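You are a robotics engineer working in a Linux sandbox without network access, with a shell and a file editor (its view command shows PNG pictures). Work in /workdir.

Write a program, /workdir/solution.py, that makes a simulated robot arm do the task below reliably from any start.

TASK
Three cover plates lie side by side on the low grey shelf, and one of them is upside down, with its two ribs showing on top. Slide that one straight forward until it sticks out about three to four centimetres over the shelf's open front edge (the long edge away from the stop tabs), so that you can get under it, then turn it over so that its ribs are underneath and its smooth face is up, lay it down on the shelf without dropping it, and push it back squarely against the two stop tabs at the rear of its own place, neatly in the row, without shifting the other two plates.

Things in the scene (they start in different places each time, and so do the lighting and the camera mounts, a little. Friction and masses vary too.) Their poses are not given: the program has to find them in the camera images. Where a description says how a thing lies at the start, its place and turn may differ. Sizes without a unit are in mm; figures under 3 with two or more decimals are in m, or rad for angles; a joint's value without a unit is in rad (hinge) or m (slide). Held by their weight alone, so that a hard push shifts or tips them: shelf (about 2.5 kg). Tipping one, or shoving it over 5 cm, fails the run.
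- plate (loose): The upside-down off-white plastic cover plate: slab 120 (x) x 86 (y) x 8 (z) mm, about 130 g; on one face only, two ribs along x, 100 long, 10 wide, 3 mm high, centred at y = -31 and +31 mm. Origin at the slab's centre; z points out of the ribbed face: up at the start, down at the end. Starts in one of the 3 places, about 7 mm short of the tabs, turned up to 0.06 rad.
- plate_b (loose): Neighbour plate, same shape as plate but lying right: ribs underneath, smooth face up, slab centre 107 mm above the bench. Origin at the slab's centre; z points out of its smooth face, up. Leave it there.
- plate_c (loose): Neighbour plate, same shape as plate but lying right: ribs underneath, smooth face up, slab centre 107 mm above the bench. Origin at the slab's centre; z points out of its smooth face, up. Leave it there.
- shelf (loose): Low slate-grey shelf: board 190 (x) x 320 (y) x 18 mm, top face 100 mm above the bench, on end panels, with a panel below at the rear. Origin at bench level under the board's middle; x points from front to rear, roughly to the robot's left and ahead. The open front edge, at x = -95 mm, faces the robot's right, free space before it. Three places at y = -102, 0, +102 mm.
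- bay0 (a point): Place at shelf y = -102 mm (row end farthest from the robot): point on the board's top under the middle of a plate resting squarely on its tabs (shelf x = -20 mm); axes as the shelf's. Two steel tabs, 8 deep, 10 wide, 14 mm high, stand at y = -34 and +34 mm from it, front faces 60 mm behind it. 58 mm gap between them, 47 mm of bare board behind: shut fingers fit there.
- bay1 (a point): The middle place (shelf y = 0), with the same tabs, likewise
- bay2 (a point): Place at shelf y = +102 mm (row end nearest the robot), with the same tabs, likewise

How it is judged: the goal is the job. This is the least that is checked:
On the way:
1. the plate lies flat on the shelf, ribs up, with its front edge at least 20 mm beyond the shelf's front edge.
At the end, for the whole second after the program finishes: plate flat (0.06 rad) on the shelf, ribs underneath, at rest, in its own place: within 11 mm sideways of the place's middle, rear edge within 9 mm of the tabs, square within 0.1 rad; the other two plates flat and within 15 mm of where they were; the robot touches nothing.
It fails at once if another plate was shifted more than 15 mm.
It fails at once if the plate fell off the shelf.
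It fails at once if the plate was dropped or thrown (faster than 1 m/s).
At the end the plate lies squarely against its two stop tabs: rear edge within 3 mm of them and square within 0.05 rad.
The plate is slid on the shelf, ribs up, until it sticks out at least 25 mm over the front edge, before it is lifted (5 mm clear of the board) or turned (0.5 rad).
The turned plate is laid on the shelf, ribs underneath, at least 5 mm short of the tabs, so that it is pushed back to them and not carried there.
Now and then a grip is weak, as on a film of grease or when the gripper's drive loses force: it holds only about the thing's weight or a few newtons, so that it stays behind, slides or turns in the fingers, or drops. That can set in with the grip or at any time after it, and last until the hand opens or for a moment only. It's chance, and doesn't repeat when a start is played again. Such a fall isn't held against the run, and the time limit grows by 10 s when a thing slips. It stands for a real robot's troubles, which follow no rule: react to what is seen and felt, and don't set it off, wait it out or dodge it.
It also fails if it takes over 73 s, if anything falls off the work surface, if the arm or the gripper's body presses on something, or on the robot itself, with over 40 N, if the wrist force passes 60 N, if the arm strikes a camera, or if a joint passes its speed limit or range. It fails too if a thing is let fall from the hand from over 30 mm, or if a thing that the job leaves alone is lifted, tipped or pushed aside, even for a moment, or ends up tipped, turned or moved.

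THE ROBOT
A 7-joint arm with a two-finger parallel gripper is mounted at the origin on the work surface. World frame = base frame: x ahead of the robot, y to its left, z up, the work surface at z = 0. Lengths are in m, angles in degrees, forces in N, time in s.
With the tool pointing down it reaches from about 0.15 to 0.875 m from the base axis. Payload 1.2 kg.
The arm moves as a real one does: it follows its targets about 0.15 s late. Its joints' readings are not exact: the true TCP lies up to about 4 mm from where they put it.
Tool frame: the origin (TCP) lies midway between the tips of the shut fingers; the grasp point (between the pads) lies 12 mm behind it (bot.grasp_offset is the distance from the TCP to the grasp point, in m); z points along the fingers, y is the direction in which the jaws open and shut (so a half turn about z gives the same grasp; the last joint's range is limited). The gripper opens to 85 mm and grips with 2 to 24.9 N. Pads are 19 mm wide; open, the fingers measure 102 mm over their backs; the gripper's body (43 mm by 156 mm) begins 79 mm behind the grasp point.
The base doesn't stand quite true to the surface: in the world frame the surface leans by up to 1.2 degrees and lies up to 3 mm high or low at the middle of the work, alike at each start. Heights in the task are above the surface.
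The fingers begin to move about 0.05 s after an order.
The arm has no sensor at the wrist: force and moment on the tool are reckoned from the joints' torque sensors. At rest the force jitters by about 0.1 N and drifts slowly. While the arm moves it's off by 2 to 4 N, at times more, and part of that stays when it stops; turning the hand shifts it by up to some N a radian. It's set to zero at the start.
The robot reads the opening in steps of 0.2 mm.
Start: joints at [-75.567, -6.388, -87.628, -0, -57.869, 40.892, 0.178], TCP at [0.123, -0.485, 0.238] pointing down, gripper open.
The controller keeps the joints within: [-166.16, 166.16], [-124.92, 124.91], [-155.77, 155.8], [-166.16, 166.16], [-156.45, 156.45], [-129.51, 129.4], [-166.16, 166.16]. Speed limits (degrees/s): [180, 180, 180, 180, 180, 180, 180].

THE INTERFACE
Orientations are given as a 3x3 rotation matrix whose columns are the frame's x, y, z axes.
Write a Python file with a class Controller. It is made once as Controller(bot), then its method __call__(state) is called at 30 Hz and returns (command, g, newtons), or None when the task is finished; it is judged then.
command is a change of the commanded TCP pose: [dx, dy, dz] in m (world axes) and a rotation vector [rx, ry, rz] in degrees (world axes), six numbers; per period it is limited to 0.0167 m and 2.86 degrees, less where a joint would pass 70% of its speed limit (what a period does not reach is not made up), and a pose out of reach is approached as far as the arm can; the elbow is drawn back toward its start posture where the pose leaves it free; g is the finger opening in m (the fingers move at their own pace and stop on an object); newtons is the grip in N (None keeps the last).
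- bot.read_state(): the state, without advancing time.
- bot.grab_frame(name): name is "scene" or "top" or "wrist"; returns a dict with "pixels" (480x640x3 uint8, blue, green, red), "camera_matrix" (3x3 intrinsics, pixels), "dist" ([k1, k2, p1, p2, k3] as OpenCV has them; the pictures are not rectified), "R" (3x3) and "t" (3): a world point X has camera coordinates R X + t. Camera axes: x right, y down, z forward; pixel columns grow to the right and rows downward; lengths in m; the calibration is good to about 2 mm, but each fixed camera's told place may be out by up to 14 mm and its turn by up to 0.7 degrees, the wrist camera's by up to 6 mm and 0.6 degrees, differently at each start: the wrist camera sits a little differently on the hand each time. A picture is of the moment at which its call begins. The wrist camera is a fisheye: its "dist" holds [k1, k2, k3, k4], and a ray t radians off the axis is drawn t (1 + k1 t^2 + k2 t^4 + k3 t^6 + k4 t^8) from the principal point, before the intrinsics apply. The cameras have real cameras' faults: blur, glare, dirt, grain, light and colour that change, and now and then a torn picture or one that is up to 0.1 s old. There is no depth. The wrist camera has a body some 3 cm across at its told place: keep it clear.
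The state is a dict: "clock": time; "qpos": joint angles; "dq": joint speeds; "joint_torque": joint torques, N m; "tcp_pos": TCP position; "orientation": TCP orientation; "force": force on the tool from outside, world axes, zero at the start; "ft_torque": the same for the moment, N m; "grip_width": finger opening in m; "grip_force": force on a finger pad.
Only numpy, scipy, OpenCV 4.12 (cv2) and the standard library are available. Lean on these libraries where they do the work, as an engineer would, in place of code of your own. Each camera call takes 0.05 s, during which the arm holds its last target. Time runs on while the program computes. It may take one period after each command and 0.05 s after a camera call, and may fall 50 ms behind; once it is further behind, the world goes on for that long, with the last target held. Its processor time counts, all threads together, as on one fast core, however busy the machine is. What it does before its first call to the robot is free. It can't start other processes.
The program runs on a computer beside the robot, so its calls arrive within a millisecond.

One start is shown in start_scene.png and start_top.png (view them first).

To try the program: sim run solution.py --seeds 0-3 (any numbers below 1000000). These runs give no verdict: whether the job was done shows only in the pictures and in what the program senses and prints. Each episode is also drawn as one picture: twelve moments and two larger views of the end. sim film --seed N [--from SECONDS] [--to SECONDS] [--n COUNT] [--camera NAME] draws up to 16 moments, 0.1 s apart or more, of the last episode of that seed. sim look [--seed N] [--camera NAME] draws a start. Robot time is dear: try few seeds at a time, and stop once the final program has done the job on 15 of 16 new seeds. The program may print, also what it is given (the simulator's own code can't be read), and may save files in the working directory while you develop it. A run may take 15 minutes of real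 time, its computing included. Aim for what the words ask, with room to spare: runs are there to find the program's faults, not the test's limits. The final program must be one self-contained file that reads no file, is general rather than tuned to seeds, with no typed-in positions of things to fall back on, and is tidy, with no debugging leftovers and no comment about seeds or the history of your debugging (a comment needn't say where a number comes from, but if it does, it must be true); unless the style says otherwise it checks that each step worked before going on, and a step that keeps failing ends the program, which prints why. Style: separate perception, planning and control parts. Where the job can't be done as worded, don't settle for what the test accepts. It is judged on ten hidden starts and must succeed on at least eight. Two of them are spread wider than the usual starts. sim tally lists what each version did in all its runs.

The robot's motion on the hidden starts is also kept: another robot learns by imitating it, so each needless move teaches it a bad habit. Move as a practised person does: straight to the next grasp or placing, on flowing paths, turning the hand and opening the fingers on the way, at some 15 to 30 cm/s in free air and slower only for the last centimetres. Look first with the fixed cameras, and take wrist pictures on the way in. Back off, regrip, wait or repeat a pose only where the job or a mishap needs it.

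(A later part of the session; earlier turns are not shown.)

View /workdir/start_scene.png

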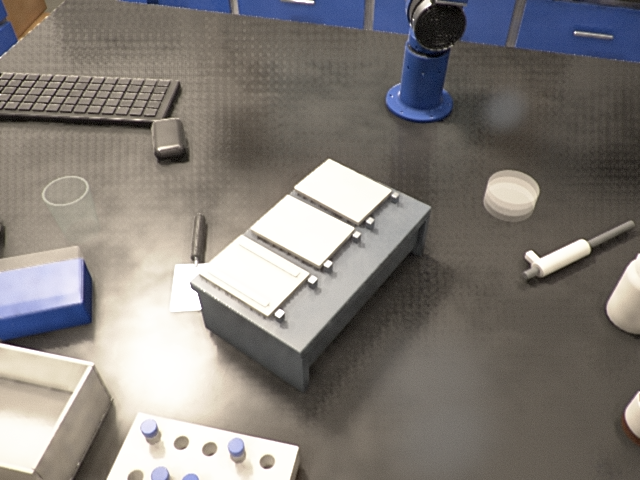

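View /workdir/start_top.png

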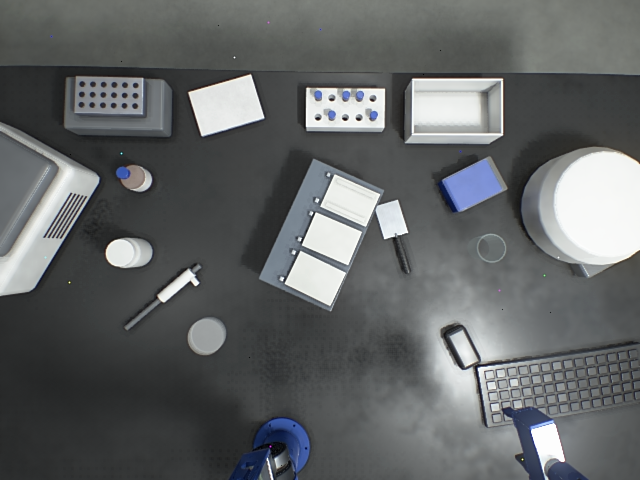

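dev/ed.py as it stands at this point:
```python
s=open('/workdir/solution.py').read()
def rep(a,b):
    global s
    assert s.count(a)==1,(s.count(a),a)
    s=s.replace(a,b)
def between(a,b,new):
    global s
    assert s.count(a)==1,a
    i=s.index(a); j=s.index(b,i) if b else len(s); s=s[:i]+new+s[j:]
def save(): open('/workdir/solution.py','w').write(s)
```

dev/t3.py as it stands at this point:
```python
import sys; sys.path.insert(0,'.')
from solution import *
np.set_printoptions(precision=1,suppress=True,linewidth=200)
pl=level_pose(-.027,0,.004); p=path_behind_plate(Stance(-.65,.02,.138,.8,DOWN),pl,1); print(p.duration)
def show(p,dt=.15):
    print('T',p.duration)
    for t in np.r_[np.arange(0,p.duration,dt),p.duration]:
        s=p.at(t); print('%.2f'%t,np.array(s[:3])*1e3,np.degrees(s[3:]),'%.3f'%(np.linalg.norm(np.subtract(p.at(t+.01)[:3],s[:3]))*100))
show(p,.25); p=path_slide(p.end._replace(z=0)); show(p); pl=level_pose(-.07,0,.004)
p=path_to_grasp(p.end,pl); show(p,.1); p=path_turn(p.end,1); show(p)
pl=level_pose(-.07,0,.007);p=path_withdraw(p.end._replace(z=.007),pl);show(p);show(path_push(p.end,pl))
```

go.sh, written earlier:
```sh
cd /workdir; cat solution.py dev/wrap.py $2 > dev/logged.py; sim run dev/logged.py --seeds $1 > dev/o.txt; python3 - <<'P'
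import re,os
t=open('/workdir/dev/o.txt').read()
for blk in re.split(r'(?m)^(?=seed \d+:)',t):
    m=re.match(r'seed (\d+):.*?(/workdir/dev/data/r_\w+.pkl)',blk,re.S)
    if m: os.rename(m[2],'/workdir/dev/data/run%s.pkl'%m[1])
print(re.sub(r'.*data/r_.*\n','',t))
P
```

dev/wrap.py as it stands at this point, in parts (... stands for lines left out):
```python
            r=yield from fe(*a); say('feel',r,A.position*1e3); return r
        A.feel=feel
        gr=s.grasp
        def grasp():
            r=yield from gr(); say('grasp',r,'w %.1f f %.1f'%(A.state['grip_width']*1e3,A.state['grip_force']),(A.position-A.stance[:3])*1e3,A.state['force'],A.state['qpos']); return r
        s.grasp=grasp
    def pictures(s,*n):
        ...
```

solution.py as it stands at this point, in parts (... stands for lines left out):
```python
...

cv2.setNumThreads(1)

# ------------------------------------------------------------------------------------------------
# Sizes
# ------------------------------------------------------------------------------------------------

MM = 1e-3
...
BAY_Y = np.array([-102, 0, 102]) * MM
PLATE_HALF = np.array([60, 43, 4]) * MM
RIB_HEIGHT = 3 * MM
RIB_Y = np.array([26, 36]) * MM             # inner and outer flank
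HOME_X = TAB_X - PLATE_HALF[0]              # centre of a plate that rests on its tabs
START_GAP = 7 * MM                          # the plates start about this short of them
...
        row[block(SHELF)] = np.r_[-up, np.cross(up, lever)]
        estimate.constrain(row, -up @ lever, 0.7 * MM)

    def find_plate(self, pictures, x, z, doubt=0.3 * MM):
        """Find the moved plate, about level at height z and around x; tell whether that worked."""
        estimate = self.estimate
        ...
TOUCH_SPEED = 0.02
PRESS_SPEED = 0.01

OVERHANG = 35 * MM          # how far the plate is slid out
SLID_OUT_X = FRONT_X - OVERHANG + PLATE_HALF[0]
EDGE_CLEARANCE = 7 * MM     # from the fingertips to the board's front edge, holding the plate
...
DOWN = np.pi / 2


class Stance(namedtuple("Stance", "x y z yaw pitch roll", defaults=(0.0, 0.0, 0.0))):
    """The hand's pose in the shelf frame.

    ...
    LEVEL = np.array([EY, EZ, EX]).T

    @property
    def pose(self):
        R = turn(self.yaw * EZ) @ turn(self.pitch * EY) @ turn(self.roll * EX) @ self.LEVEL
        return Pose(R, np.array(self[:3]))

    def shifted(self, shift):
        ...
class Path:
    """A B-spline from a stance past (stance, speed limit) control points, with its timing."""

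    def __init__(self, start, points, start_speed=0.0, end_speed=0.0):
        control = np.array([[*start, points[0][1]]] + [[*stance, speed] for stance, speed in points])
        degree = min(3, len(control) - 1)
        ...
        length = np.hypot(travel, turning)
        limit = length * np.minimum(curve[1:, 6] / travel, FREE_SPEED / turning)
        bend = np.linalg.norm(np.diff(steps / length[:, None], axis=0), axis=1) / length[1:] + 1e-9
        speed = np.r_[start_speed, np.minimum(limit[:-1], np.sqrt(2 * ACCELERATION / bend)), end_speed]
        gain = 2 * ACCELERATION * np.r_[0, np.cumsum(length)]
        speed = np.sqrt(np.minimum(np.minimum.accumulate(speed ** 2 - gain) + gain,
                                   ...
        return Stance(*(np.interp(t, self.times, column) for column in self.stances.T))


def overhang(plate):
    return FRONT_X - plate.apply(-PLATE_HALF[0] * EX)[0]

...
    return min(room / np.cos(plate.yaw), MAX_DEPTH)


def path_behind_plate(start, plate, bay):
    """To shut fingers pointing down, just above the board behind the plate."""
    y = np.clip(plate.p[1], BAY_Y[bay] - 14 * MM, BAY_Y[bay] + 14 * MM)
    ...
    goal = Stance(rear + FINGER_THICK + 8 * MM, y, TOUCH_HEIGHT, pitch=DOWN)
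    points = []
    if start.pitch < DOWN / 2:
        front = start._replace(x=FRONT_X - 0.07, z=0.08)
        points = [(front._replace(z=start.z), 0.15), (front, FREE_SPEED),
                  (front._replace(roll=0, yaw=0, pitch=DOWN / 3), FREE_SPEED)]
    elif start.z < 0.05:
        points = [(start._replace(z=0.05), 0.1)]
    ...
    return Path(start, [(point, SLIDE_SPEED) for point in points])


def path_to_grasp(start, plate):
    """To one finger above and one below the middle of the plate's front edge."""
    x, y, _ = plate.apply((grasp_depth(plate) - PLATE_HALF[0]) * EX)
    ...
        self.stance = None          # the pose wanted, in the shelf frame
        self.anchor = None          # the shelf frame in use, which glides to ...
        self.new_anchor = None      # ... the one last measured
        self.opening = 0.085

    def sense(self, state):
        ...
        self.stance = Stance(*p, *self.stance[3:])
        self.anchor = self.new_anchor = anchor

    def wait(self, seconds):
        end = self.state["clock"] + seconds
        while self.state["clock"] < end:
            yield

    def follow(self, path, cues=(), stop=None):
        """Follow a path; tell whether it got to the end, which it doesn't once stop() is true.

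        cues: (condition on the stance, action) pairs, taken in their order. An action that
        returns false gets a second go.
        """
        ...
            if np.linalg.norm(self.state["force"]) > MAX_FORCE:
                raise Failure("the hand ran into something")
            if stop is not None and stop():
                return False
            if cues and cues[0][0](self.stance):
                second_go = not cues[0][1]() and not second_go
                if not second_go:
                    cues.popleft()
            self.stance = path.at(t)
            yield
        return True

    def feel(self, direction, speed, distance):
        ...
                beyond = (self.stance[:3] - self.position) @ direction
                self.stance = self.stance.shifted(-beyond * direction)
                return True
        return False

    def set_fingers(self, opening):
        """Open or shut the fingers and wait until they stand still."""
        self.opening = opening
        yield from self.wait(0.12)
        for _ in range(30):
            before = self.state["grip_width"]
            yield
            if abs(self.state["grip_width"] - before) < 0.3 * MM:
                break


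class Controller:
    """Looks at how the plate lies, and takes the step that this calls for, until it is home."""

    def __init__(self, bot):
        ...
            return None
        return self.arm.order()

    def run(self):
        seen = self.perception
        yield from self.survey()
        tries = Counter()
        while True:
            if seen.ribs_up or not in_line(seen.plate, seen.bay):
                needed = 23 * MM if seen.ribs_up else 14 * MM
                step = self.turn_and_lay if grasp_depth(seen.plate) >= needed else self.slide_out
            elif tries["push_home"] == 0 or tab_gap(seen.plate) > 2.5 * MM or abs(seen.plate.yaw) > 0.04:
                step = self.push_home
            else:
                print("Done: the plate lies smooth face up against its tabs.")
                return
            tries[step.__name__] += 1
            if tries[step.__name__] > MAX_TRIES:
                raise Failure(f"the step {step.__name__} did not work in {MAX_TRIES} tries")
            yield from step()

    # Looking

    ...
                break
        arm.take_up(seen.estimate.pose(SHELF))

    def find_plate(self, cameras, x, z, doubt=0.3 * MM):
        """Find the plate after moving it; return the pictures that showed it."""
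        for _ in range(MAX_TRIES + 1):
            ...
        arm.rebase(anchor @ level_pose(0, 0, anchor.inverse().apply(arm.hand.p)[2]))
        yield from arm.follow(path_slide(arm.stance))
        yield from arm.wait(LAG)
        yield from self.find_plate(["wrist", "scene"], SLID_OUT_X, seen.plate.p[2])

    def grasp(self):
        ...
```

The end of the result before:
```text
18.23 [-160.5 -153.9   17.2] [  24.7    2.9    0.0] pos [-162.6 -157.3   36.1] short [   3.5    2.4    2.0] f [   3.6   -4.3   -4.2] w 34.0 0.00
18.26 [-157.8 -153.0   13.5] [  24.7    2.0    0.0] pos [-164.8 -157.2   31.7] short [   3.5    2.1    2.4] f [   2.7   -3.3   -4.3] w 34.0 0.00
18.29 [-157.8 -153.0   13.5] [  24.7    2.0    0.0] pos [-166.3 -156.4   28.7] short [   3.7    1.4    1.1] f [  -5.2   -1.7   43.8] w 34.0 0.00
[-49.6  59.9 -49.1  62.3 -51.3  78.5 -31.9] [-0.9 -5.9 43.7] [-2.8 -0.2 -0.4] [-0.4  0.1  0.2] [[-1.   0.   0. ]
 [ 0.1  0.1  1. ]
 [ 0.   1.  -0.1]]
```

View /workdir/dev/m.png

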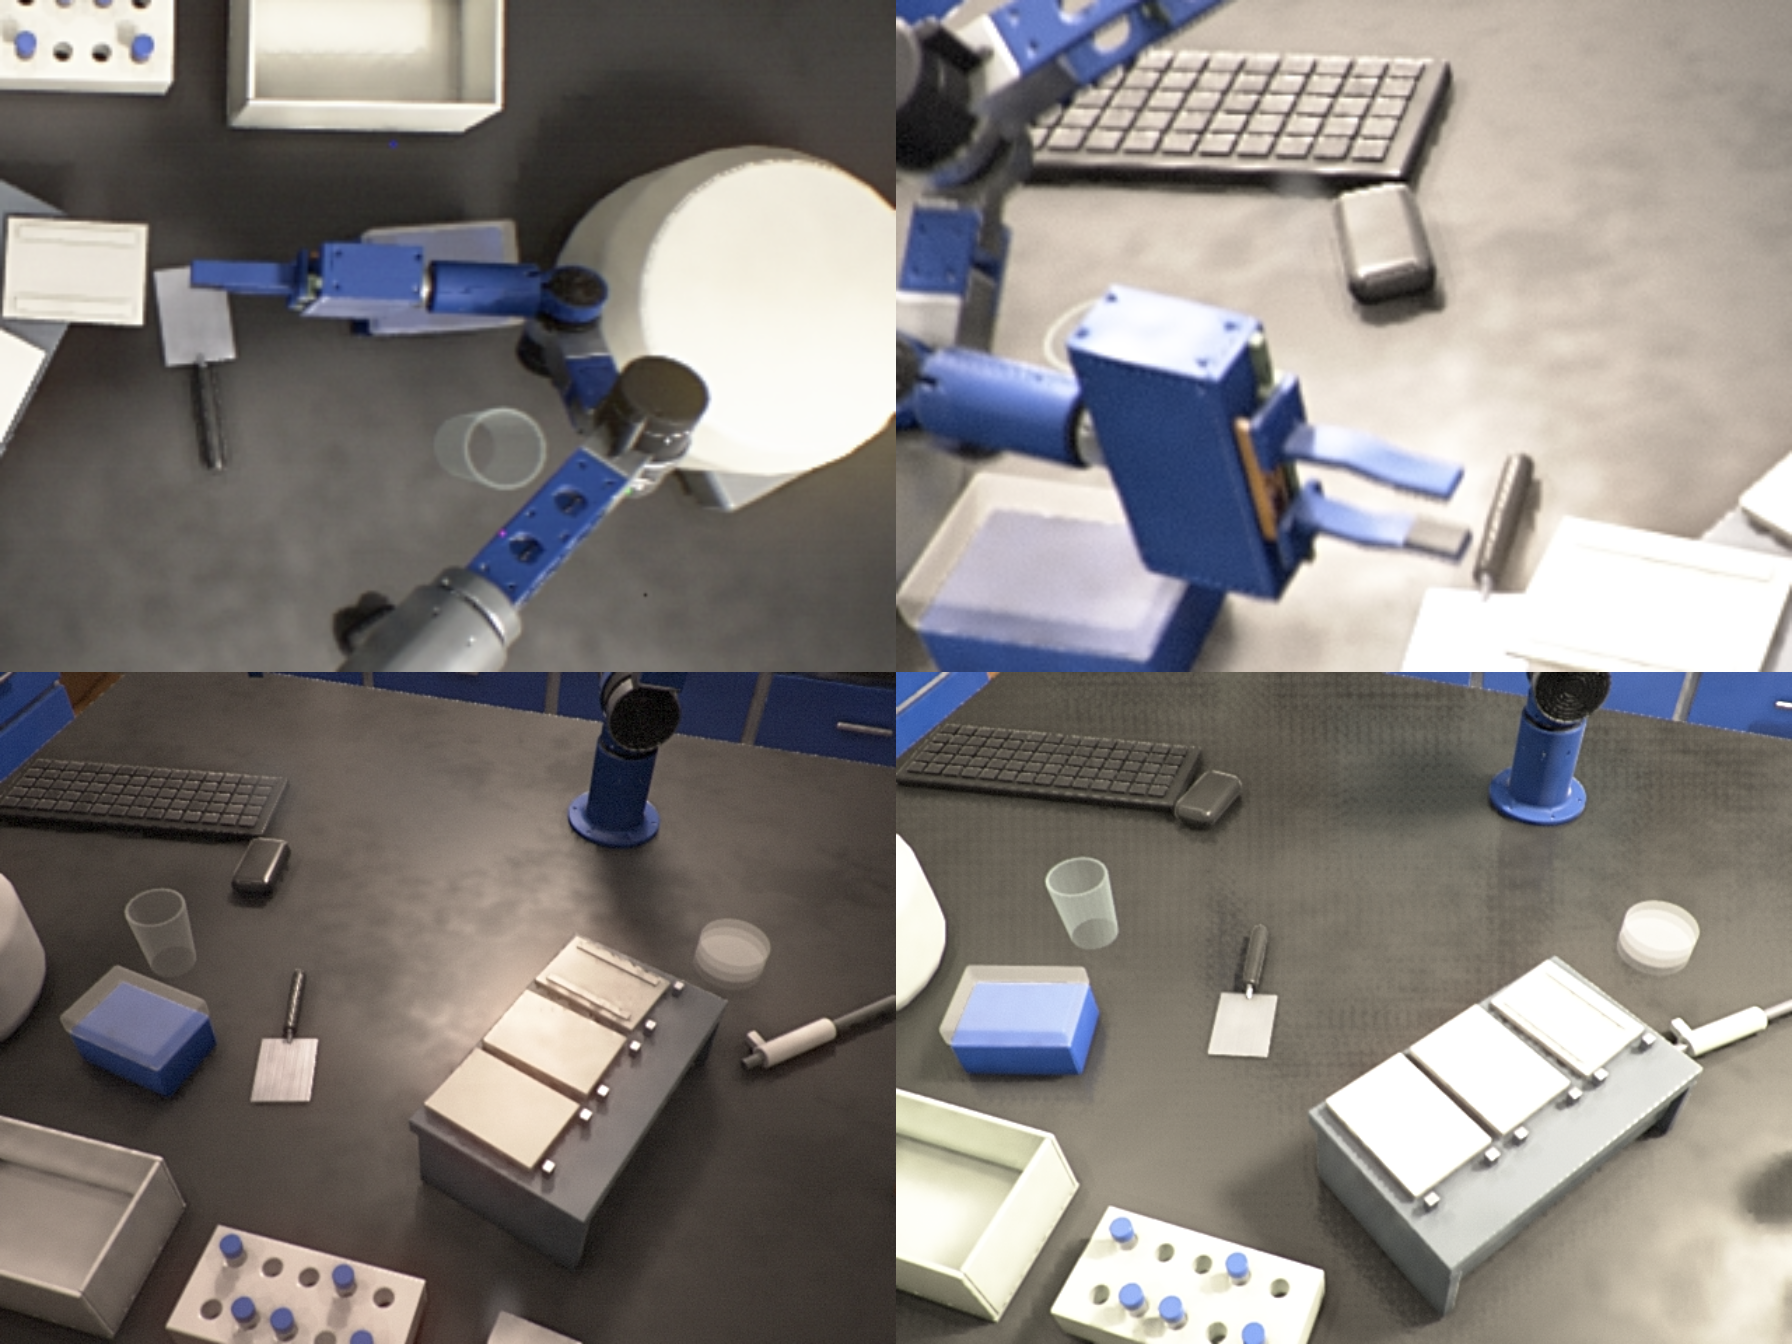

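```bash
cd /workdir; bash dev/go.sh 109,130
```

```text
seed 109: stopped at 7.45 s: the arm or the gripper's body pressed on something with over 40 N (gripper body/arm wrist3 on beaker_c2) (7.45 s, 0.06 s of it while the program computed)
  peaks (forces smoothed over 0.04 s; joint_speed as a share of its limit): {'wrist_N': 40.88, 'joint_speed': 0.47}
  printed:
     0.00 shelf [ 570.7 -148.7   98.6] 57.5 bay 0 [ 5.7 -0.1  0.1] [-7.5 -1.2  4.  -1.7] [-9.7  1.8  7.   1.3] [-8.8  2.3  7.  -0.5]
     4.53 feel True [  49.8 -103.3    3.6]
     5.69 plate True [-50.7  -2.9   3.9   0.6] overhang 35.7
    Giving up: the hand ran into something.
seed 130: ran (21.77 s)
  peaks (forces smoothed over 0.04 s; joint_speed as a share of its limit): {'wrist_N': 11.15, 'joint_speed': 0.57}
  printed:
     0.00 shelf [571.2 -87.6  99. ] 58.7 bay 0 [ 6.3 -0.1 -0.1] [-7.9  1.   4.   1.2] [-10.   -0.5   7.   -0.6] [-8.4  2.9  7.  -0.5]
     4.53 feel True [  49.3 -100.8    2.4]
     5.70 plate True [-48.7   0.4   3.9   0.5] overhang 33.7
     8.62 grasp True w 7.9 f 24.9 [ 0.  -1.1  5.2] [2.4 2.3 1.4] [-56.4  45.6 -82.9  74.3 -56.   53.7 -40.8]
    11.58 plate True [-42.8   5.5  11.2   0.7] overhang 27.8
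    12.45 feel True [-101.6 -106.7   11.1]
    13.08 plate True [-49.3  -6.4   7.   -0.7] overhang 34.3
    14.82 grasp True w 7.9 f 24.8 [ 2.6  0.7 -2.2] [-0.9  2.4  0.7] [-56.1  45.9 -82.3  74.5 -55.8  53.6 140.3]
    15.25 plate True [-53.7  -7.5  19.7  -0.9] overhang 38.7
    15.78 feel True [-101.5 -101.3   15.4]
    16.08 plate True [-53.1   0.7  19.    0.1] overhang 38.1
    17.05 feel True [-101.8 -101.5    7.3]
    17.68 plate True [-53.3  -0.9   7.   -0.1] overhang 38.3
    19.62 feel True [ -81.  -102.8   12.3]
    20.22 plate True [-1.4  0.8  7.   0.9] overhang -13.6
    Done: the plate lies smooth face up against its tabs.
    20.22 end [-1.4  0.8  6.9  0.9] [-10.   -0.6   7.   -0.5] [-8.5  2.8  7.1 -0.3] shelf [577.4 -91.3 100.3]
seed 109 drawn, picture: /workdir/pics/film_27_109.png
seed 130 drawn, picture: /workdir/pics/film_27_130.png
2 run
```

```bash
cd /workdir; python3 - <<'E'
src=open('dev/ik.py').read().split('def case')[0]; exec(src)
def case(o,yaw,by):
    S=Ro.from_euler('z',yaw,degrees=True).as_matrix(); W=lambda x,y,z:np.r_[o,0]+S@[x,y,z]
    L=np.array([[0,1,0],[0,0,1],[1,0,0.]]).T; R=lambda p,r:S@Ro.from_euler('YX',[p,r],degrees=True).as_matrix()@L
    q1=go(q0,W(.05,by,.1),R(90,0)); out=[]
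    for b,z in((0,.104),(12,.123),(18,.133),(25,.112)):
        q=go(q1,W(-.097,by,z),R(b,0));a=q[6]
        for k in(90,180):q=go(q,W(-.097,by,z),R(b,k))
        out.append(np.degrees(q[6]))
    print(o,yaw,by,np.array(out))
for o in((.5,-.14),(.57,-.14),(.63,-.14),(.57,0),(.63,0),(.63,.12),(.5,.12)):
    for yaw in(50,62,74):
        for by in(-.102,.102):case(o,yaw,by)
E
```

```text
(0.5, -0.14) 50 -0.102 [134. 140. 143. 145.]
(0.5, -0.14) 50 0.102 [121. 129. 133. 135.]
(0.5, -0.14) 62 -0.102 [138. 142. 144. 144.]
(0.5, -0.14) 62 0.102 [124. 129. 132. 133.]
(0.5, -0.14) 74 -0.102 [141. 143. 144. 144.]
(0.5, -0.14) 74 0.102 [126. 129. 130. 130.]
(0.57, -0.14) 50 -0.102 [137. 143. 147. 148.]
(0.57, -0.14) 50 0.102 [124. 132. 137. 139.]
(0.57, -0.14) 62 -0.102 [142. 146. 148. 148.]
(0.57, -0.14) 62 0.102 [128. 133. 136. 137.]
(0.57, -0.14) 74 -0.102 [146. 148. 149. 148.]
(0.57, -0.14) 74 0.102 [130. 133. 135. 135.]
(0.63, -0.14) 50 -0.102 [140. 146. 150. 152.]
(0.63, -0.14) 50 0.102 [127. 135. 140. 143.]
(0.63, -0.14) 62 -0.102 [146. 149. 152. 152.]
(0.63, -0.14) 62 0.102 [131. 136. 140. 141.]
(0.63, -0.14) 74 -0.102 [151. 152. 153. 152.]
(0.63, -0.14) 74 0.102 [134. 137. 139. 139.]
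(0.57, 0) 50 -0.102 [130. 139. 144. 147.]
(0.57, 0) 50 0.102 [117. 130. 137. 141.]
(0.57, 0) 62 -0.102 [136. 142. 146. 148.]
(0.57, 0) 62 0.102 [122. 131. 136. 139.]
(0.57, 0) 74 -0.102 [140. 144. 147. 147.]
(0.57, 0) 74 0.102 [126. 132. 135. 136.]
(0.63, 0) 50 -0.102 [133. 142. 147. 150.]
(0.63, 0) 50 0.102 [120. 133. 140. 144.]
(0.63, 0) 62 -0.102 [139. 145. 149. 151.]
(0.63, 0) 62 0.102 [125. 134. 139. 142.]
(0.63, 0) 74 -0.102 [144. 148. 150. 151.]
(0.63, 0) 74 0.102 [130. 135. 139. 140.]
(0.63, 0.12) 50 -0.102 [128. 139. 146. 150.]
(0.63, 0.12) 50 0.102 [114. 131. 140. 147.]
(0.63, 0.12) 62 -0.102 [134. 143. 148. 151.]
(0.63, 0.12) 62 0.102 [121. 133. 140. 144.]
(0.63, 0.12) 74 -0.102 [140. 146. 150. 152.]
(0.63, 0.12) 74 0.102 [127. 135. 140. 142.]
(0.5, 0.12) 50 -0.102 [122. 134. 141. 145.]
(0.5, 0.12) 50 0.102 [107. 124. 135. 141.]
(0.5, 0.12) 62 -0.102 [127. 136. 142. 145.]
(0.5, 0.12) 62 0.102 [114. 127. 134. 138.]
(0.5, 0.12) 74 -0.102 [132. 139. 143. 144.]
(0.5, 0.12) 74 0.102 [119. 128. 133. 136.]
```

```bash
cd /workdir/dev; cp ../solution.py level_version.py; python3 - <<'E'
from ed import *
import ed
between('    def find_plate(self, pictures','        fits = [','''    def find_plate(self, pictures, expected, doubt):
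        """Find the moved plate in the plane of its expected pose; tell whether that worked.

        doubt: how far out of that plane it may be.
        """
        estimate = self.estimate
        views = [(p, estimate.camera(p)) for p in pictures]
        face = estimate.pose(SHELF) @ expected @ level_pose(0, 0, PLATE_HALF[2] / 2)
        score = self.plate_search.scores(views, face, (0.045, 0.045)).sum(0)
        estimate.restart(self.bay, [3 * MM, 3 * MM, doubt, 10 * doubt, 10 * doubt, 0.04],
                         self.plate_search.best(score, expected)[0])
        estimate.loosen(SHELF, [0.7 * MM, 0.7 * MM, 0, 0, 0, 0.002])
''')
between('OVERHANG = 35','class Stance','''OVERHANG = 36 * MM          # how far the plate is slid out
SLID_OUT_X = FRONT_X - OVERHANG + PLATE_HALF[0]
EDGE_CLEARANCE = 10 * MM    # from the lower fingertip to the board's front edge
UNDER_CLEARANCE = 9 * MM    # from the lower finger to the plate, going in and out
MAX_DEPTH = 28 * MM         # of the plate between the fingers
TURN_CLEARANCE = 9 * MM     # from the turning plate to the board
TOUCH_HEIGHT = 12 * MM      # from here the fingers feel their way down
SLIDE_HEIGHT = 3 * MM
PUSH_HEIGHT = 12 * MM       # the lower shut finger clears the board and meets the slab
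PRESS_GAP = 6 * MM          # from here the plate feels its way to the tabs
OPEN = 85 * MM
GRIP_FORCE = 24.9

# A level hand would sweep its body 26 mm above the bench, where other things stand. Tipped down,
# it stays some 75 mm up; the lower finger then scoops up the plate's front as the fingers shut.
SCOOP_PITCH = np.radians(18)
PUSH_PITCH = np.radians(25)
DOWN = np.pi / 2


''')
rep('''    @property
    def pose(self):
        R = turn(self.yaw''','''    @classmethod
    def of(cls, pose):
        yaw, pitch, roll = Rotation.from_matrix(pose.R @ cls.LEVEL.T).as_euler("ZYX")
        return cls(*pose.p, yaw, pitch, (roll + np.pi / 2) % (2 * np.pi) - np.pi / 2)

    @property
    def pose(self):
        R = turn(self.yaw''')
between('def overhang(plate)','def path_behind_plate','''def lying(x, bay, ribs_up):
    """A plate lying square on the board, in line with a place."""
    return level_pose(x, BAY_Y[bay], RIBS_UP_Z if ribs_up else RIBS_DOWN_Z)


def overhang(plate):
    return FRONT_X - plate.apply(-PLATE_HALF[0] * EX)[0]


def tab_gap(plate):
    return HOME_X - plate.p[0]


def can_be_pushed_home(plate, bay):
    return abs(plate.p[1] - BAY_Y[bay]) < (7.5 if tab_gap(plate) < PRESS_GAP else 5.5) * MM and abs(plate.yaw) < 0.1


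def is_home(plate, bay):
    return can_be_pushed_home(plate, bay) and tab_gap(plate) < 2.8 * MM and abs(plate.yaw) < 0.035


def raised(plate, ribs_up, clearance=0.0, pitch=SCOOP_PITCH, roll=0.0):
    """A lying plate with its front raised, rolled, and its lowest corner this far above the board."""
    rib = [RIB_HALF_LENGTH, RIB_Y[1], RIBS_DOWN_Z if ribs_up else -RIBS_DOWN_Z]
    corners = np.array([[x, side * y, z] for x, y, z in (PLATE_HALF, PLATE_HALF * [1, 1, -1], rib)
                        for side in (-1, 1)])
    R = turn(plate.yaw * EZ) @ turn(pitch * EY) @ turn(roll * EX)
    x, y, _ = plate.apply((1 - np.cos(pitch)) * PLATE_HALF[0] * EX)
    return Pose(R, np.array([x, y, clearance - (corners @ R[2]).min()]))


class Grip:
    """How the hand holds the plate, and the stances that follow from it."""

    def __init__(self, on_plate, ribs_up):
        """on_plate: the hand's stance in the plate's frame, whose z points up while it lies."""
        self.on_plate = on_plate._replace(z=0, pitch=0, roll=on_plate.square_roll)
        self.ribs_up = ribs_up
        self.depth = on_plate.x + PLATE_HALF[0]
        self.corner_lead = FINGER_HALF_WIDTH * abs(np.sin(on_plate.yaw))

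    @classmethod
    def choose(cls, plate, ribs_up, roll):
        """The middle of the front edge. The hand follows a skewed plate only half way round."""
        room = overhang(plate) - EDGE_CLEARANCE - FINGER_HALF_WIDTH * abs(np.sin(plate.yaw / 2))
        depth = min(room / np.cos(SCOOP_PITCH), MAX_DEPTH)
        return cls(Stance(depth - PLATE_HALF[0], 0, 0, -plate.yaw / 2, 0, roll), ribs_up)

    def holding(self, plate):
        return Stance.of(plate @ self.on_plate.pose)

    def shut(self, plate, clearance=0.0):
        """Holding the lying plate scooped up, with its rear end on the board or this far above."""
        return self.holding(raised(plate, self.ribs_up, clearance))

    def open(self, plate):
        """With the fingers wide open and the lower one under the lying plate."""
        edge, scooped = -PLATE_HALF * [1, 0, 1], raised(plate, self.ribs_up)
        pad = scooped.apply(edge - (OPEN / 2 - PLATE_HALF[2]) * EZ)
        return self.shut(plate).shifted(plate.apply(edge) - UNDER_CLEARANCE * EZ - pad)

    def clear(self, plate):
        """Drawn back from there until the fingers can shut in front of the plate."""
        swing = OPEN / 2 * np.tan(SCOOP_PITCH)
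        return self.open(plate).advanced(-self.depth - swing - 2 * self.corner_lead - 10 * MM)

    def resting_place(self, bay):
        """Where to lay the plate so that the lower finger clears the board's edge."""
        reach = self.depth * np.cos(SCOOP_PITCH) + self.corner_lead + EDGE_CLEARANCE
        return lying(FRONT_X - min(reach, OVERHANG + 5 * MM) + PLATE_HALF[0], bay, self.ribs_up)


''')
rep("RIB_Y = np","RIB_HALF_LENGTH = 50 * MM\nRIB_Y = np")
rep('''        front = start._replace(x=FRONT_X - 0.07, z=0.08)
        points = [(front._replace(z=start.z), 0.15), (front, FREE_SPEED),
                  (front._replace(roll=0, yaw=0, pitch=DOWN / 3), FREE_SPEED)]''','''        above = start._replace(z=0.09)
        points = [(above, 0.15), (above._replace(roll=0, yaw=0, pitch=DOWN / 3), FREE_SPEED)]''')
between('def path_to_grasp','# ------------------------------------------------------------------------------------------------\n# Control','''def path_under_plate(start, plate, grip):
    """To open fingers, one above and one below the plate's front edge."""
    goal, before = grip.open(plate), grip.clear(plate)
    points = []
    if start.pitch > DOWN / 2:
        points = [(start._replace(z=0.045), 0.16),
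                  (before._replace(x=(start.x + before.x) / 2, z=0.085, pitch=0.62 * DOWN), FREE_SPEED),
                  (before._replace(z=0.07, pitch=0.3 * DOWN), 0.2)]
    return Path(start, points + [(before, 0.12), (goal.advanced(-grip.depth), 0.08), (goal, 0.05)])


def path_straight(start, goal, speed):
    return Path(start, [(goal, speed)])


def path_turn(start, plate, grip, bay):
    """Half a turn about the plate's length, its lowest corner just clear of its own place.

    Should the plate slip in the fingers, it then sinks onto the board and can't fall far.
    """
    goal = lying(SLID_OUT_X, bay, True)
    half_turn = np.pi - 2 * start.square_roll
    points = [(grip.shut(plate, 0.6 * TURN_CLEARANCE), 0.08)]
    for share in np.linspace(0, 1, 13)[1:]:
        aligned = min(1.0, 3 * share)
        place = level_pose(*(plate.p + aligned * (goal.p - plate.p)), (1 - aligned) * plate.yaw)
        pitch = SCOOP_PITCH * (1 - 0.5 * np.sin(share * np.pi))
        points.append((grip.holding(raised(place, True, TURN_CLEARANCE, pitch, share * half_turn)), 0.15))
    return Path(start, points)


def path_lay(start, place, grip):
    """Square the held plate up over its resting place and set its rear end down."""
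    heights = (TURN_CLEARANCE, TURN_CLEARANCE / 2, 0)
    return Path(start, [(grip.shut(place, h), speed) for h, speed in zip(heights, (0.07, 0.04, 0.025))])


def path_push(start, plate):
    """Shut fingers to the plate's front edge, and on until it is nearly at the tabs.

    A plate that already touches one tab is pushed on its other side, to swing it square.
    """
    side = 25 * MM * np.sign(plate.yaw) if tab_gap(plate) < PRESS_GAP else 0.0
    x, y, _ = plate.apply(np.array([-PLATE_HALF[0], side, 0]))
    meet = Stance(x, y, PUSH_HEIGHT, 0, PUSH_PITCH, start.square_roll)
    before = meet._replace(x=min(x, FRONT_X) - 10 * MM)
    goal = meet._replace(x=max(HOME_X - PLATE_HALF[0] - PRESS_GAP, x - 3 * MM))
    points = [(before, 0.1), (before.shifted(3 * MM * EX), SLIDE_SPEED),
              (goal.shifted(-5 * MM * EX), SLIDE_SPEED), (goal, 0.02)]
    return Path(start, points, end_speed=PRESS_SPEED)


''')
between('    def run(self):','    # Looking','''    def run(self):
        seen = self.perception
        yield from self.survey()
        tries = Counter()
        while not (tries["push_home"] and is_home(seen.plate, seen.bay)):
            if not seen.ribs_up and can_be_pushed_home(seen.plate, seen.bay):
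                step = self.push_home
            elif overhang(seen.plate) >= (29 if seen.ribs_up else 24) * MM:
                step = self.turn_and_lay
            else:
                step = self.slide_out
            tries[step.__name__] += 1
            if tries[step.__name__] > MAX_TRIES:
                raise Failure(f"the step {step.__name__} did not work in {MAX_TRIES} tries")
            yield from step()
        print("Done: the plate lies smooth face up against its tabs.")

''')
between('    def find_plate(self, cameras','    # Steps','''    def find_plate(self, expected, doubt=0.3 * MM, cameras=("top", "scene")):
        """Find the plate after moving it; return the pictures that showed it."""
        for _ in range(MAX_TRIES + 1):
            pictures = self.pictures(*cameras)
            if self.perception.find_plate(pictures, expected, doubt):
                return pictures
            doubt = min(2 * doubt, 5 * MM)
            yield from self.arm.wait(0.1)
        raise Failure("the plate is not to be seen near its place")

''')
between('        yield from self.find_plate(["wrist", "scene"]',None,'''        yield from self.find_plate(lying(SLID_OUT_X, seen.bay, seen.ribs_up), cameras=("wrist", "scene"))

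    def turn_and_lay(self):
        """Grasp the plate, turn it over if its ribs are up, and lay it down in line with its place."""
        seen, arm = self.perception, self.arm
        plate = seen.plate
        grip = Grip.choose(plate, seen.ribs_up, arm.stance.square_roll)
        yield from self.grasp(plate, grip)
        if seen.ribs_up:
            path = path_turn(arm.stance, plate, grip, seen.bay)
            plate = lying(SLID_OUT_X, seen.bay, False)
        else:
            path = path_straight(arm.stance, grip.shut(plate, TURN_CLEARANCE), 0.08)
        yield from arm.follow(path, stop=self.empty_handed)
        yield from arm.wait(LAG)
        if self.empty_handed():
            yield from self.recover()
            return
        seen.ribs_up = False
        yield from self.find_plate(raised(plate, False, TURN_CLEARANCE), 2 * MM)
        yield from self.lay_down(Grip(Stance.of(seen.plate.inverse() @ arm.stance.pose), False))

    def grasp(self, plate, grip):
        """Get the lower finger under the overhang and shut the fingers; regrip if that is weak."""
        arm = self.arm

        def open_fingers():
            arm.opening = OPEN
            return True

        if arm.stance.pitch > DOWN / 2:
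            cues = [(lambda stance: stance.z > 0.035, open_fingers),
                    (lambda stance: stance.pitch < 0.27 * DOWN, self.glance)]
        else:
            cues = []
            yield from arm.set_fingers(OPEN)
        yield from arm.follow(path_under_plate(arm.stance, plate, grip), cues)
        arm.opening = 0.0
        yield from arm.follow(path_straight(arm.stance, grip.shut(plate, 1 * MM), 0.04))
        yield from arm.set_fingers(0.0)
        for _ in range(MAX_TRIES - 1):
            if self.empty_handed() or arm.state["grip_force"] > GRIP_FORCE / 2:
                break
            print("The grip is weak; gripping again.")
            yield from arm.set_fingers(OPEN / 3)
            yield from arm.set_fingers(0.0)

    def empty_handed(self):
        return self.arm.state["grip_width"] < PLATE_HALF[2]

    def lay_down(self, grip):
        """Set the plate's rear end down, lower its front on the opening finger, and draw back."""
        arm = self.arm
        place = grip.resting_place(self.perception.bay)
        yield from arm.follow(path_lay(arm.stance, place, grip))
        yield from arm.wait(LAG - 0.05)
        if self.empty_handed():
            yield from self.recover()
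            return
        arm.opening = OPEN
        yield from arm.follow(path_straight(arm.stance, grip.open(place), 0.04))
        yield from arm.wait(1.0, lambda: arm.state["grip_width"] > 0.75 * OPEN)
        yield from arm.follow(path_straight(arm.stance, grip.clear(place), 0.16))
        arm.opening = 0.0
        yield
        yield from self.find_plate(place)

    def recover(self):
        """The plate is not between the fingers: draw back and see where and how it lies."""
        seen, arm = self.perception, self.arm
        print("The plate is not in the fingers; looking for it.")
        yield from arm.follow(path_straight(arm.stance, arm.stance.advanced(-0.06), 0.15))
        yield from arm.wait(LAG)
        seen.judge_side((yield from self.find_plate(lying(SLID_OUT_X, seen.bay, False), 3 * MM)))
        yield from self.find_plate(lying(SLID_OUT_X, seen.bay, seen.ribs_up), 1 * MM)

    def push_home(self):
        """Push the plate by its front edge with shut fingers until the tabs stop it."""
        seen, arm = self.perception, self.arm
        yield from arm.follow(path_push(arm.stance, seen.plate))
        yield from arm.feel(EX, PRESS_SPEED, PRESS_GAP + 7 * MM)
        yield from arm.follow(path_straight(arm.stance, arm.stance.advanced(-0.045), 0.15))
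        yield from self.find_plate(lying(HOME_X, seen.bay, False))
''')
between('    def wait(self','    def follow(','''    def wait(self, seconds, until=lambda: False):
        end = self.state["clock"] + seconds
        while self.state["clock"] < end and not until():
            yield

''')
between('    def set_fingers','class Controller','''    def set_fingers(self, opening):
        """Open or shut the fingers and wait until they stand still."""
        if opening != self.opening:
            self.opening = opening
            yield from self.wait(0.12)
        for _ in range(40):
            before = self.state["grip_width"]
            yield
            if abs(self.state["grip_width"] - before) < 0.3 * MM:
                break


''')
rep("        self.opening = 0.085","        self.opening = OPEN")
between('        """Follow a path; tell','        cues: (cond','''        """Follow a path to its end, or until stop() is true.

''')
rep('''                return False
            if cues and''','''                return
            if cues and''')
rep('''            self.stance = path.at(t)
            yield
        return True
''','''            self.stance = path.at(t)
            yield
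''')
rep("start_speed=0.0, end_speed","end_speed"); rep("np.r_[start_speed, ","np.r_[0, ")
save()
E
cd ..; python3 - <<'E'
s=open('dev/wrap.py').read()
s=s.replace("def grasp():\n            r=yield from gr();","def grasp(*a):\n            r=yield from gr(*a);")
open('dev/wrap.py','w').write(s)
E
cat > dev/t3.py <<'E'
import sys; sys.path.insert(0,'.')
from solution import *
np.set_printoptions(precision=1,suppress=True,linewidth=200,formatter={'float':lambda v:'%6.1f'%v})
def show(n,p,w,dt=.15,grip=None):
    print(n,'T %.2f'%p.duration)
    for t in np.r_[np.arange(0,p.duration,dt),p.duration]:
        s=p.at(t); P=s.pose
        body=lambda z:P.apply(np.array([[x,y,z] for x in(-.0215,.0215) for y in(-.078,.078)]))[:,2].min()+.1
        tips=P.apply(np.array([[0,y,0] for y in(-w/2-.0085,-w/2,w/2,w/2+.0085)])); tips=tips[np.argsort(tips[:,2])]
        print('%.2f'%t,np.array(s[:3])*1e3,np.degrees(s[3:]),'v %.2f'%(np.linalg.norm(np.subtract(p.at(t+.01)[:3],s[:3]))*100),'body/rear/cam',np.array([body(-.091),body(-.16),P.apply(np.array([-.081,0,-.15]))[2]+.085])*1e3,'tip',tips[:2,::2].ravel()*1e3)
    return p.end
pl=lying(SLID_OUT_X,1,True); g=Grip.choose(pl,True,0)
e=show('under',path_under_plate(Stance(-.0025,0,.003,0,DOWN),pl,g),.085,.1)
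e=show('scoop',path_straight(e,g.shut(pl,.001),.04),.008); e=show('turn',path_turn(e,pl,g,1),.008,.25)
h=raised(lying(SLID_OUT_X,1,False),False,TURN_CLEARANCE); print(Stance.of(h.inverse()@e.pose)); g=Grip(Stance.of(h.inverse()@e.pose),False); pl=g.resting_place(1); print(overhang(pl))
e=show('lay',path_lay(e,pl,g),.008); e=show('open',path_straight(e,g.open(pl),.04),.085); e=show('clear',path_straight(e,g.clear(pl),.16),.085); e=show('push',path_push(e,pl),0)
E
python3 dev/t3.py
```

```text
under T 2.03
0.00 [  -2.5    0.0    3.0] [   0.0   90.0    0.0] v 0.03 body/rear/cam [ 194.0  263.0  238.0] tip [ -53.5    3.0  -45.0    3.0]
0.10 [  -2.6    0.0    6.1] [   0.0   90.0    0.0] v 0.07 body/rear/cam [ 197.0  266.0  241.1] tip [ -53.6    6.0  -45.1    6.0]
0.20 [  -3.5    0.0   14.8] [   0.0   89.5    0.0] v 0.12 body/rear/cam [ 205.1  274.1  249.8] tip [ -54.5   14.4  -46.0   14.4]
0.30 [  -7.1    0.0   27.7] [   0.0   87.7    0.0] v 0.15 body/rear/cam [ 215.5  284.5  262.6] tip [ -58.1   25.7  -49.6   26.0]
0.40 [ -14.9    0.0   41.4] [   0.0   83.9    0.0] v 0.17 body/rear/cam [ 223.6  292.2  275.6] tip [ -65.6   36.0  -57.2   36.9]
0.50 [ -26.8    0.0   53.7] [   0.0   78.1    0.0] v 0.18 body/rear/cam [ 226.6  294.1  285.5] tip [ -76.7   43.2  -68.4   44.9]
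0.60 [ -42.3    0.0   63.7] [   0.0   70.6    0.0] v 0.18 body/rear/cam [ 223.6  288.7  290.2] tip [ -90.4   46.7  -82.4   49.6]
0.70 [ -58.8    0.0   70.5] [   0.0   62.8    0.0] v 0.17 body/rear/cam [ 215.8  277.1  288.9] tip [-104.1   47.2  -96.6   51.0]
0.80 [ -75.6    0.0   74.6] [   0.0   55.0    0.0] v 0.17 body/rear/cam [ 204.5  261.0  282.5] tip [-117.4   45.4 -110.4   50.3]
0.90 [ -92.9    0.0   76.2] [   0.0   47.2    0.0] v 0.17 body/rear/cam [ 190.0  240.6  271.3] tip [-130.3   41.6 -124.1   47.3]
1.00 [-110.2    0.0   74.6] [   0.0   39.4    0.0] v 0.17 body/rear/cam [ 172.1  215.9  254.8] tip [-142.6   35.2 -137.2   41.8]
1.10 [-126.0    0.0   69.1] [   0.0   31.9    0.0] v 0.15 body/rear/cam [ 150.9  187.3  233.3] tip [-153.0   25.8 -148.5   33.0]
1.20 [-136.2    0.0   60.1] [   0.0   25.6    0.0] v 0.12 body/rear/cam [ 129.1  158.9  209.9] tip [-158.3   14.1 -154.6   21.8]
1.30 [-138.1    0.0   48.4] [   0.0   21.1    0.0] v 0.12 body/rear/cam [ 108.4  133.2  187.4] tip [-156.4    0.9 -153.4    8.8]
1.40 [-131.3    0.0   38.7] [   0.0   18.8    0.0] v 0.11 body/rear/cam [  94.2  116.5  172.1] tip [-147.7   -9.6 -145.0   -1.5]
1.50 [-122.5    0.0   33.7] [   0.0   18.2    0.0] v 0.09 body/rear/cam [  88.1  109.7  165.7] tip [-138.5  -14.7 -135.8   -6.6]
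1.60 [-114.6    0.0   30.6] [   0.0   18.1    0.0] v 0.08 body/rear/cam [  84.7  106.1  162.1] tip [-130.4  -17.9 -127.8   -9.8]
1.70 [-107.6    0.0   28.2] [   0.0   18.0    0.0] v 0.07 body/rear/cam [  82.1  103.5  159.5] tip [-123.4  -20.3 -120.8  -12.3]
1.80 [-101.4    0.0   26.1] [   0.0   18.0    0.0] v 0.06 body/rear/cam [  80.0  101.4  157.4] tip [-117.2  -22.4 -114.6  -14.3]
1.90 [ -95.9    0.0   24.3] [   0.0   18.0    0.0] v 0.05 body/rear/cam [  78.2   99.5  155.6] tip [-111.7  -24.2 -109.0  -16.1]
2.00 [ -92.4    0.0   23.1] [   0.0   18.0    0.0] v 0.02 body/rear/cam [  77.1   98.4  154.5] tip [-108.2  -25.4 -105.5  -17.3]
2.03 [ -91.9    0.0   23.0] [   0.0   18.0    0.0] v 0.00 body/rear/cam [  76.9   98.2  154.3] tip [-107.6  -25.5 -105.0  -17.4]
scoop T 0.39
0.00 [ -91.9    0.0   23.0] [   0.0   18.0    0.0] v 0.00 body/rear/cam [  76.9   98.2  154.3] tip [ -95.7   11.1  -93.1   19.2]
0.15 [ -94.5    0.0   26.8] [   0.0   18.0    0.0] v 0.04 body/rear/cam [  80.7  102.1  158.2] tip [ -98.4   14.9  -95.8   23.0]
0.30 [ -97.9    0.0   31.7] [   0.0   18.0    0.0] v 0.04 body/rear/cam [  85.7  107.0  163.1] tip [-101.8   19.8  -99.2   27.9]
0.39 [ -99.1    0.0   33.4] [   0.0   18.0    0.0] v 0.00 body/rear/cam [  87.4  108.7  164.8] tip [-103.0   21.6 -100.4   29.6]
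turn T 2.80
0.00 [ -99.1    0.0   33.4] [   0.0   18.0    0.0] v 0.01 body/rear/cam [  87.4  108.7  164.8] tip [-103.0   21.6 -100.4   29.6]
0.25 [ -99.5    0.0   40.5] [   0.0   17.3    4.6] v 0.04 body/rear/cam [  91.6  112.1  163.8] tip [-103.2   28.6 -100.6   36.7]
0.50 [-100.5    0.0   50.2] [   0.0   15.0   19.8] v 0.04 body/rear/cam [  95.8  113.7  147.5] tip [-103.5   38.9 -101.5   46.6]
0.75 [-101.5    0.0   58.1] [  -0.0   12.4   39.2] v 0.03 body/rear/cam [ 105.3  120.1  125.3] tip [-103.6   48.6 -102.2   55.1]
1.00 [-102.1    0.0   63.4] [   0.0   10.4   58.6] v 0.02 body/rear/cam [ 121.8  134.3  107.6] tip [-103.3   57.0 -102.5   61.4]
1.25 [-102.4    0.0   65.8] [  -0.0    9.3   78.0] v 0.00 body/rear/cam [ 143.8  154.9   96.9] tip [-102.9   63.3 -102.6   65.0]
1.50 [-102.5    0.0   65.9] [   0.0    9.2   97.5] v 0.00 body/rear/cam [ 149.3  160.3   95.6] tip [-102.7   64.3 -102.6   65.4]
1.75 [-102.2    0.0   64.3] [   0.0   10.1  117.0] v 0.01 body/rear/cam [ 126.5  138.5  104.4] tip [-103.2   58.7 -102.5   62.5]
2.00 [-101.7    0.0   59.5] [   0.0   11.9  136.4] v 0.02 body/rear/cam [ 108.5  122.7  120.7] tip [-103.5   50.7 -102.3   56.7]
2.25 [-100.7    0.0   52.3] [   0.0   14.4  155.7] v 0.03 body/rear/cam [  97.5  114.6  142.3] tip [-103.6   41.3 -101.6   48.8]
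2.50 [ -99.7    0.0   44.9] [   0.0   16.9  172.6] v 0.02 body/rear/cam [  94.6  114.6  163.4] tip [-103.2   33.0 -100.8   41.1]
2.75 [ -99.2    0.0   41.8] [   0.0   17.9  179.3] v 0.01 body/rear/cam [  95.2  116.4  171.9] tip [-103.0   29.9 -100.4   38.0]
2.80 [ -99.1    0.0   41.4] [   0.0   18.0  180.0] v 0.00 body/rear/cam [  95.4  116.7  172.8] tip [-103.0   29.6 -100.4   37.6]
Stance(x=np.float64(-0.03266198216980505), y=np.float64(0.0), z=np.float64(-8.673617379884035e-18), yaw=np.float64(0.0), pitch=np.float64(0.0), roll=np.float64(3.141592653589793))
0.036000000000000004
lay T 0.29
0.00 [ -99.1    0.0   41.4] [   0.0   18.0  180.0] v 0.00 body/rear/cam [  95.4  116.7  172.8] tip [-103.0   29.6 -100.4   37.6]
0.15 [ -99.1    0.0   36.2] [   0.0   18.0  180.0] v 0.04 body/rear/cam [  90.1  111.4  167.5] tip [-103.0   24.3 -100.4   32.4]
0.29 [ -99.1    0.0   32.4] [   0.0   18.0  180.0] v 0.00 body/rear/cam [  86.4  107.7  163.8] tip [-103.0   20.6 -100.4   28.6]
open T 0.31
0.00 [ -99.1    0.0   32.4] [   0.0   18.0  180.0] v 0.00 body/rear/cam [  86.4  107.7  163.8] tip [-114.9  -16.1 -112.3   -8.0]
0.15 [ -95.6    0.0   29.3] [   0.0   18.0  180.0] v 0.04 body/rear/cam [  83.3  104.6  160.7] tip [-111.4  -19.2 -108.8  -11.1]
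0.30 [ -91.9    0.0   26.0] [   0.0   18.0  180.0] v 0.00 body/rear/cam [  79.9  101.3  157.3] tip [-107.7  -22.5 -105.0  -14.4]
0.31 [ -91.9    0.0   26.0] [   0.0   18.0  180.0] v 0.00 body/rear/cam [  79.9  101.2  157.3] tip [-107.6  -22.5 -105.0  -14.4]
clear T 0.59
0.00 [ -91.9    0.0   26.0] [   0.0   18.0  180.0] v 0.01 body/rear/cam [  79.9  101.2  157.3] tip [-107.6  -22.5 -105.0  -14.4]
0.15 [ -98.3    0.0   28.1] [   0.0   18.0  180.0] v 0.09 body/rear/cam [  82.0  103.3  159.4] tip [-114.0  -20.4 -111.4  -12.4]
0.30 [-117.2    0.0   34.2] [   0.0   18.0  180.0] v 0.16 body/rear/cam [  88.2  109.5  165.6] tip [-133.0  -14.3 -130.4   -6.2]
0.45 [-135.2    0.0   40.1] [   0.0   18.0  180.0] v 0.08 body/rear/cam [  94.0  115.3  171.4] tip [-151.0   -8.4 -148.3   -0.4]
0.59 [-140.5    0.0   41.8] [   0.0   18.0  180.0] v 0.00 body/rear/cam [  95.7  117.0  173.1] tip [-156.3   -6.7 -153.6    1.4]
push T 1.35
0.00 [-140.5    0.0   41.8] [   0.0   18.0  180.0] v 0.01 body/rear/cam [  95.7  117.0  173.1] tip [-143.1   33.7 -140.5   41.8]
0.15 [-140.6    0.0   36.6] [   0.0   19.2  180.0] v 0.07 body/rear/cam [  92.9  115.6  171.0] tip [-143.4   28.6 -140.6   36.6]
0.30 [-140.2    0.0   22.9] [   0.0   22.4  180.0] v 0.10 body/rear/cam [  85.5  111.9  165.1] tip [-143.5   15.0 -140.2   22.9]
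0.45 [-134.5    0.0   12.5] [   0.0   24.9  180.0] v 0.08 body/rear/cam [  80.0  109.1  160.6] tip [-138.1    4.8 -134.5   12.5]
0.60 [-123.7    0.0   12.0] [   0.0   25.0  180.0] v 0.07 body/rear/cam [  79.8  108.9  160.4] tip [-127.3    4.3 -123.7   12.0]
0.75 [-114.0    0.0   12.0] [   0.0   25.0  180.0] v 0.06 body/rear/cam [  79.8  108.9  160.4] tip [-117.6    4.3 -114.0   12.0]
0.90 [-105.0    0.0   12.0] [   0.0   25.0  180.0] v 0.06 body/rear/cam [  79.8  108.9  160.4] tip [-108.6    4.3 -105.0   12.0]
1.05 [ -96.9    0.0   12.0] [   0.0   25.0  180.0] v 0.05 body/rear/cam [  79.8  108.9  160.4] tip [-100.5    4.3  -96.9   12.0]
1.20 [ -90.3    0.0   12.0] [   0.0   25.0  180.0] v 0.04 body/rear/cam [  79.8  108.9  160.4] tip [ -93.9    4.3  -90.3   12.0]
1.35 [ -86.0    0.0   12.0] [   0.0   25.0  180.0] v 0.00 body/rear/cam [  79.8  108.9  160.4] tip [ -89.6    4.3  -86.0   12.0]
```

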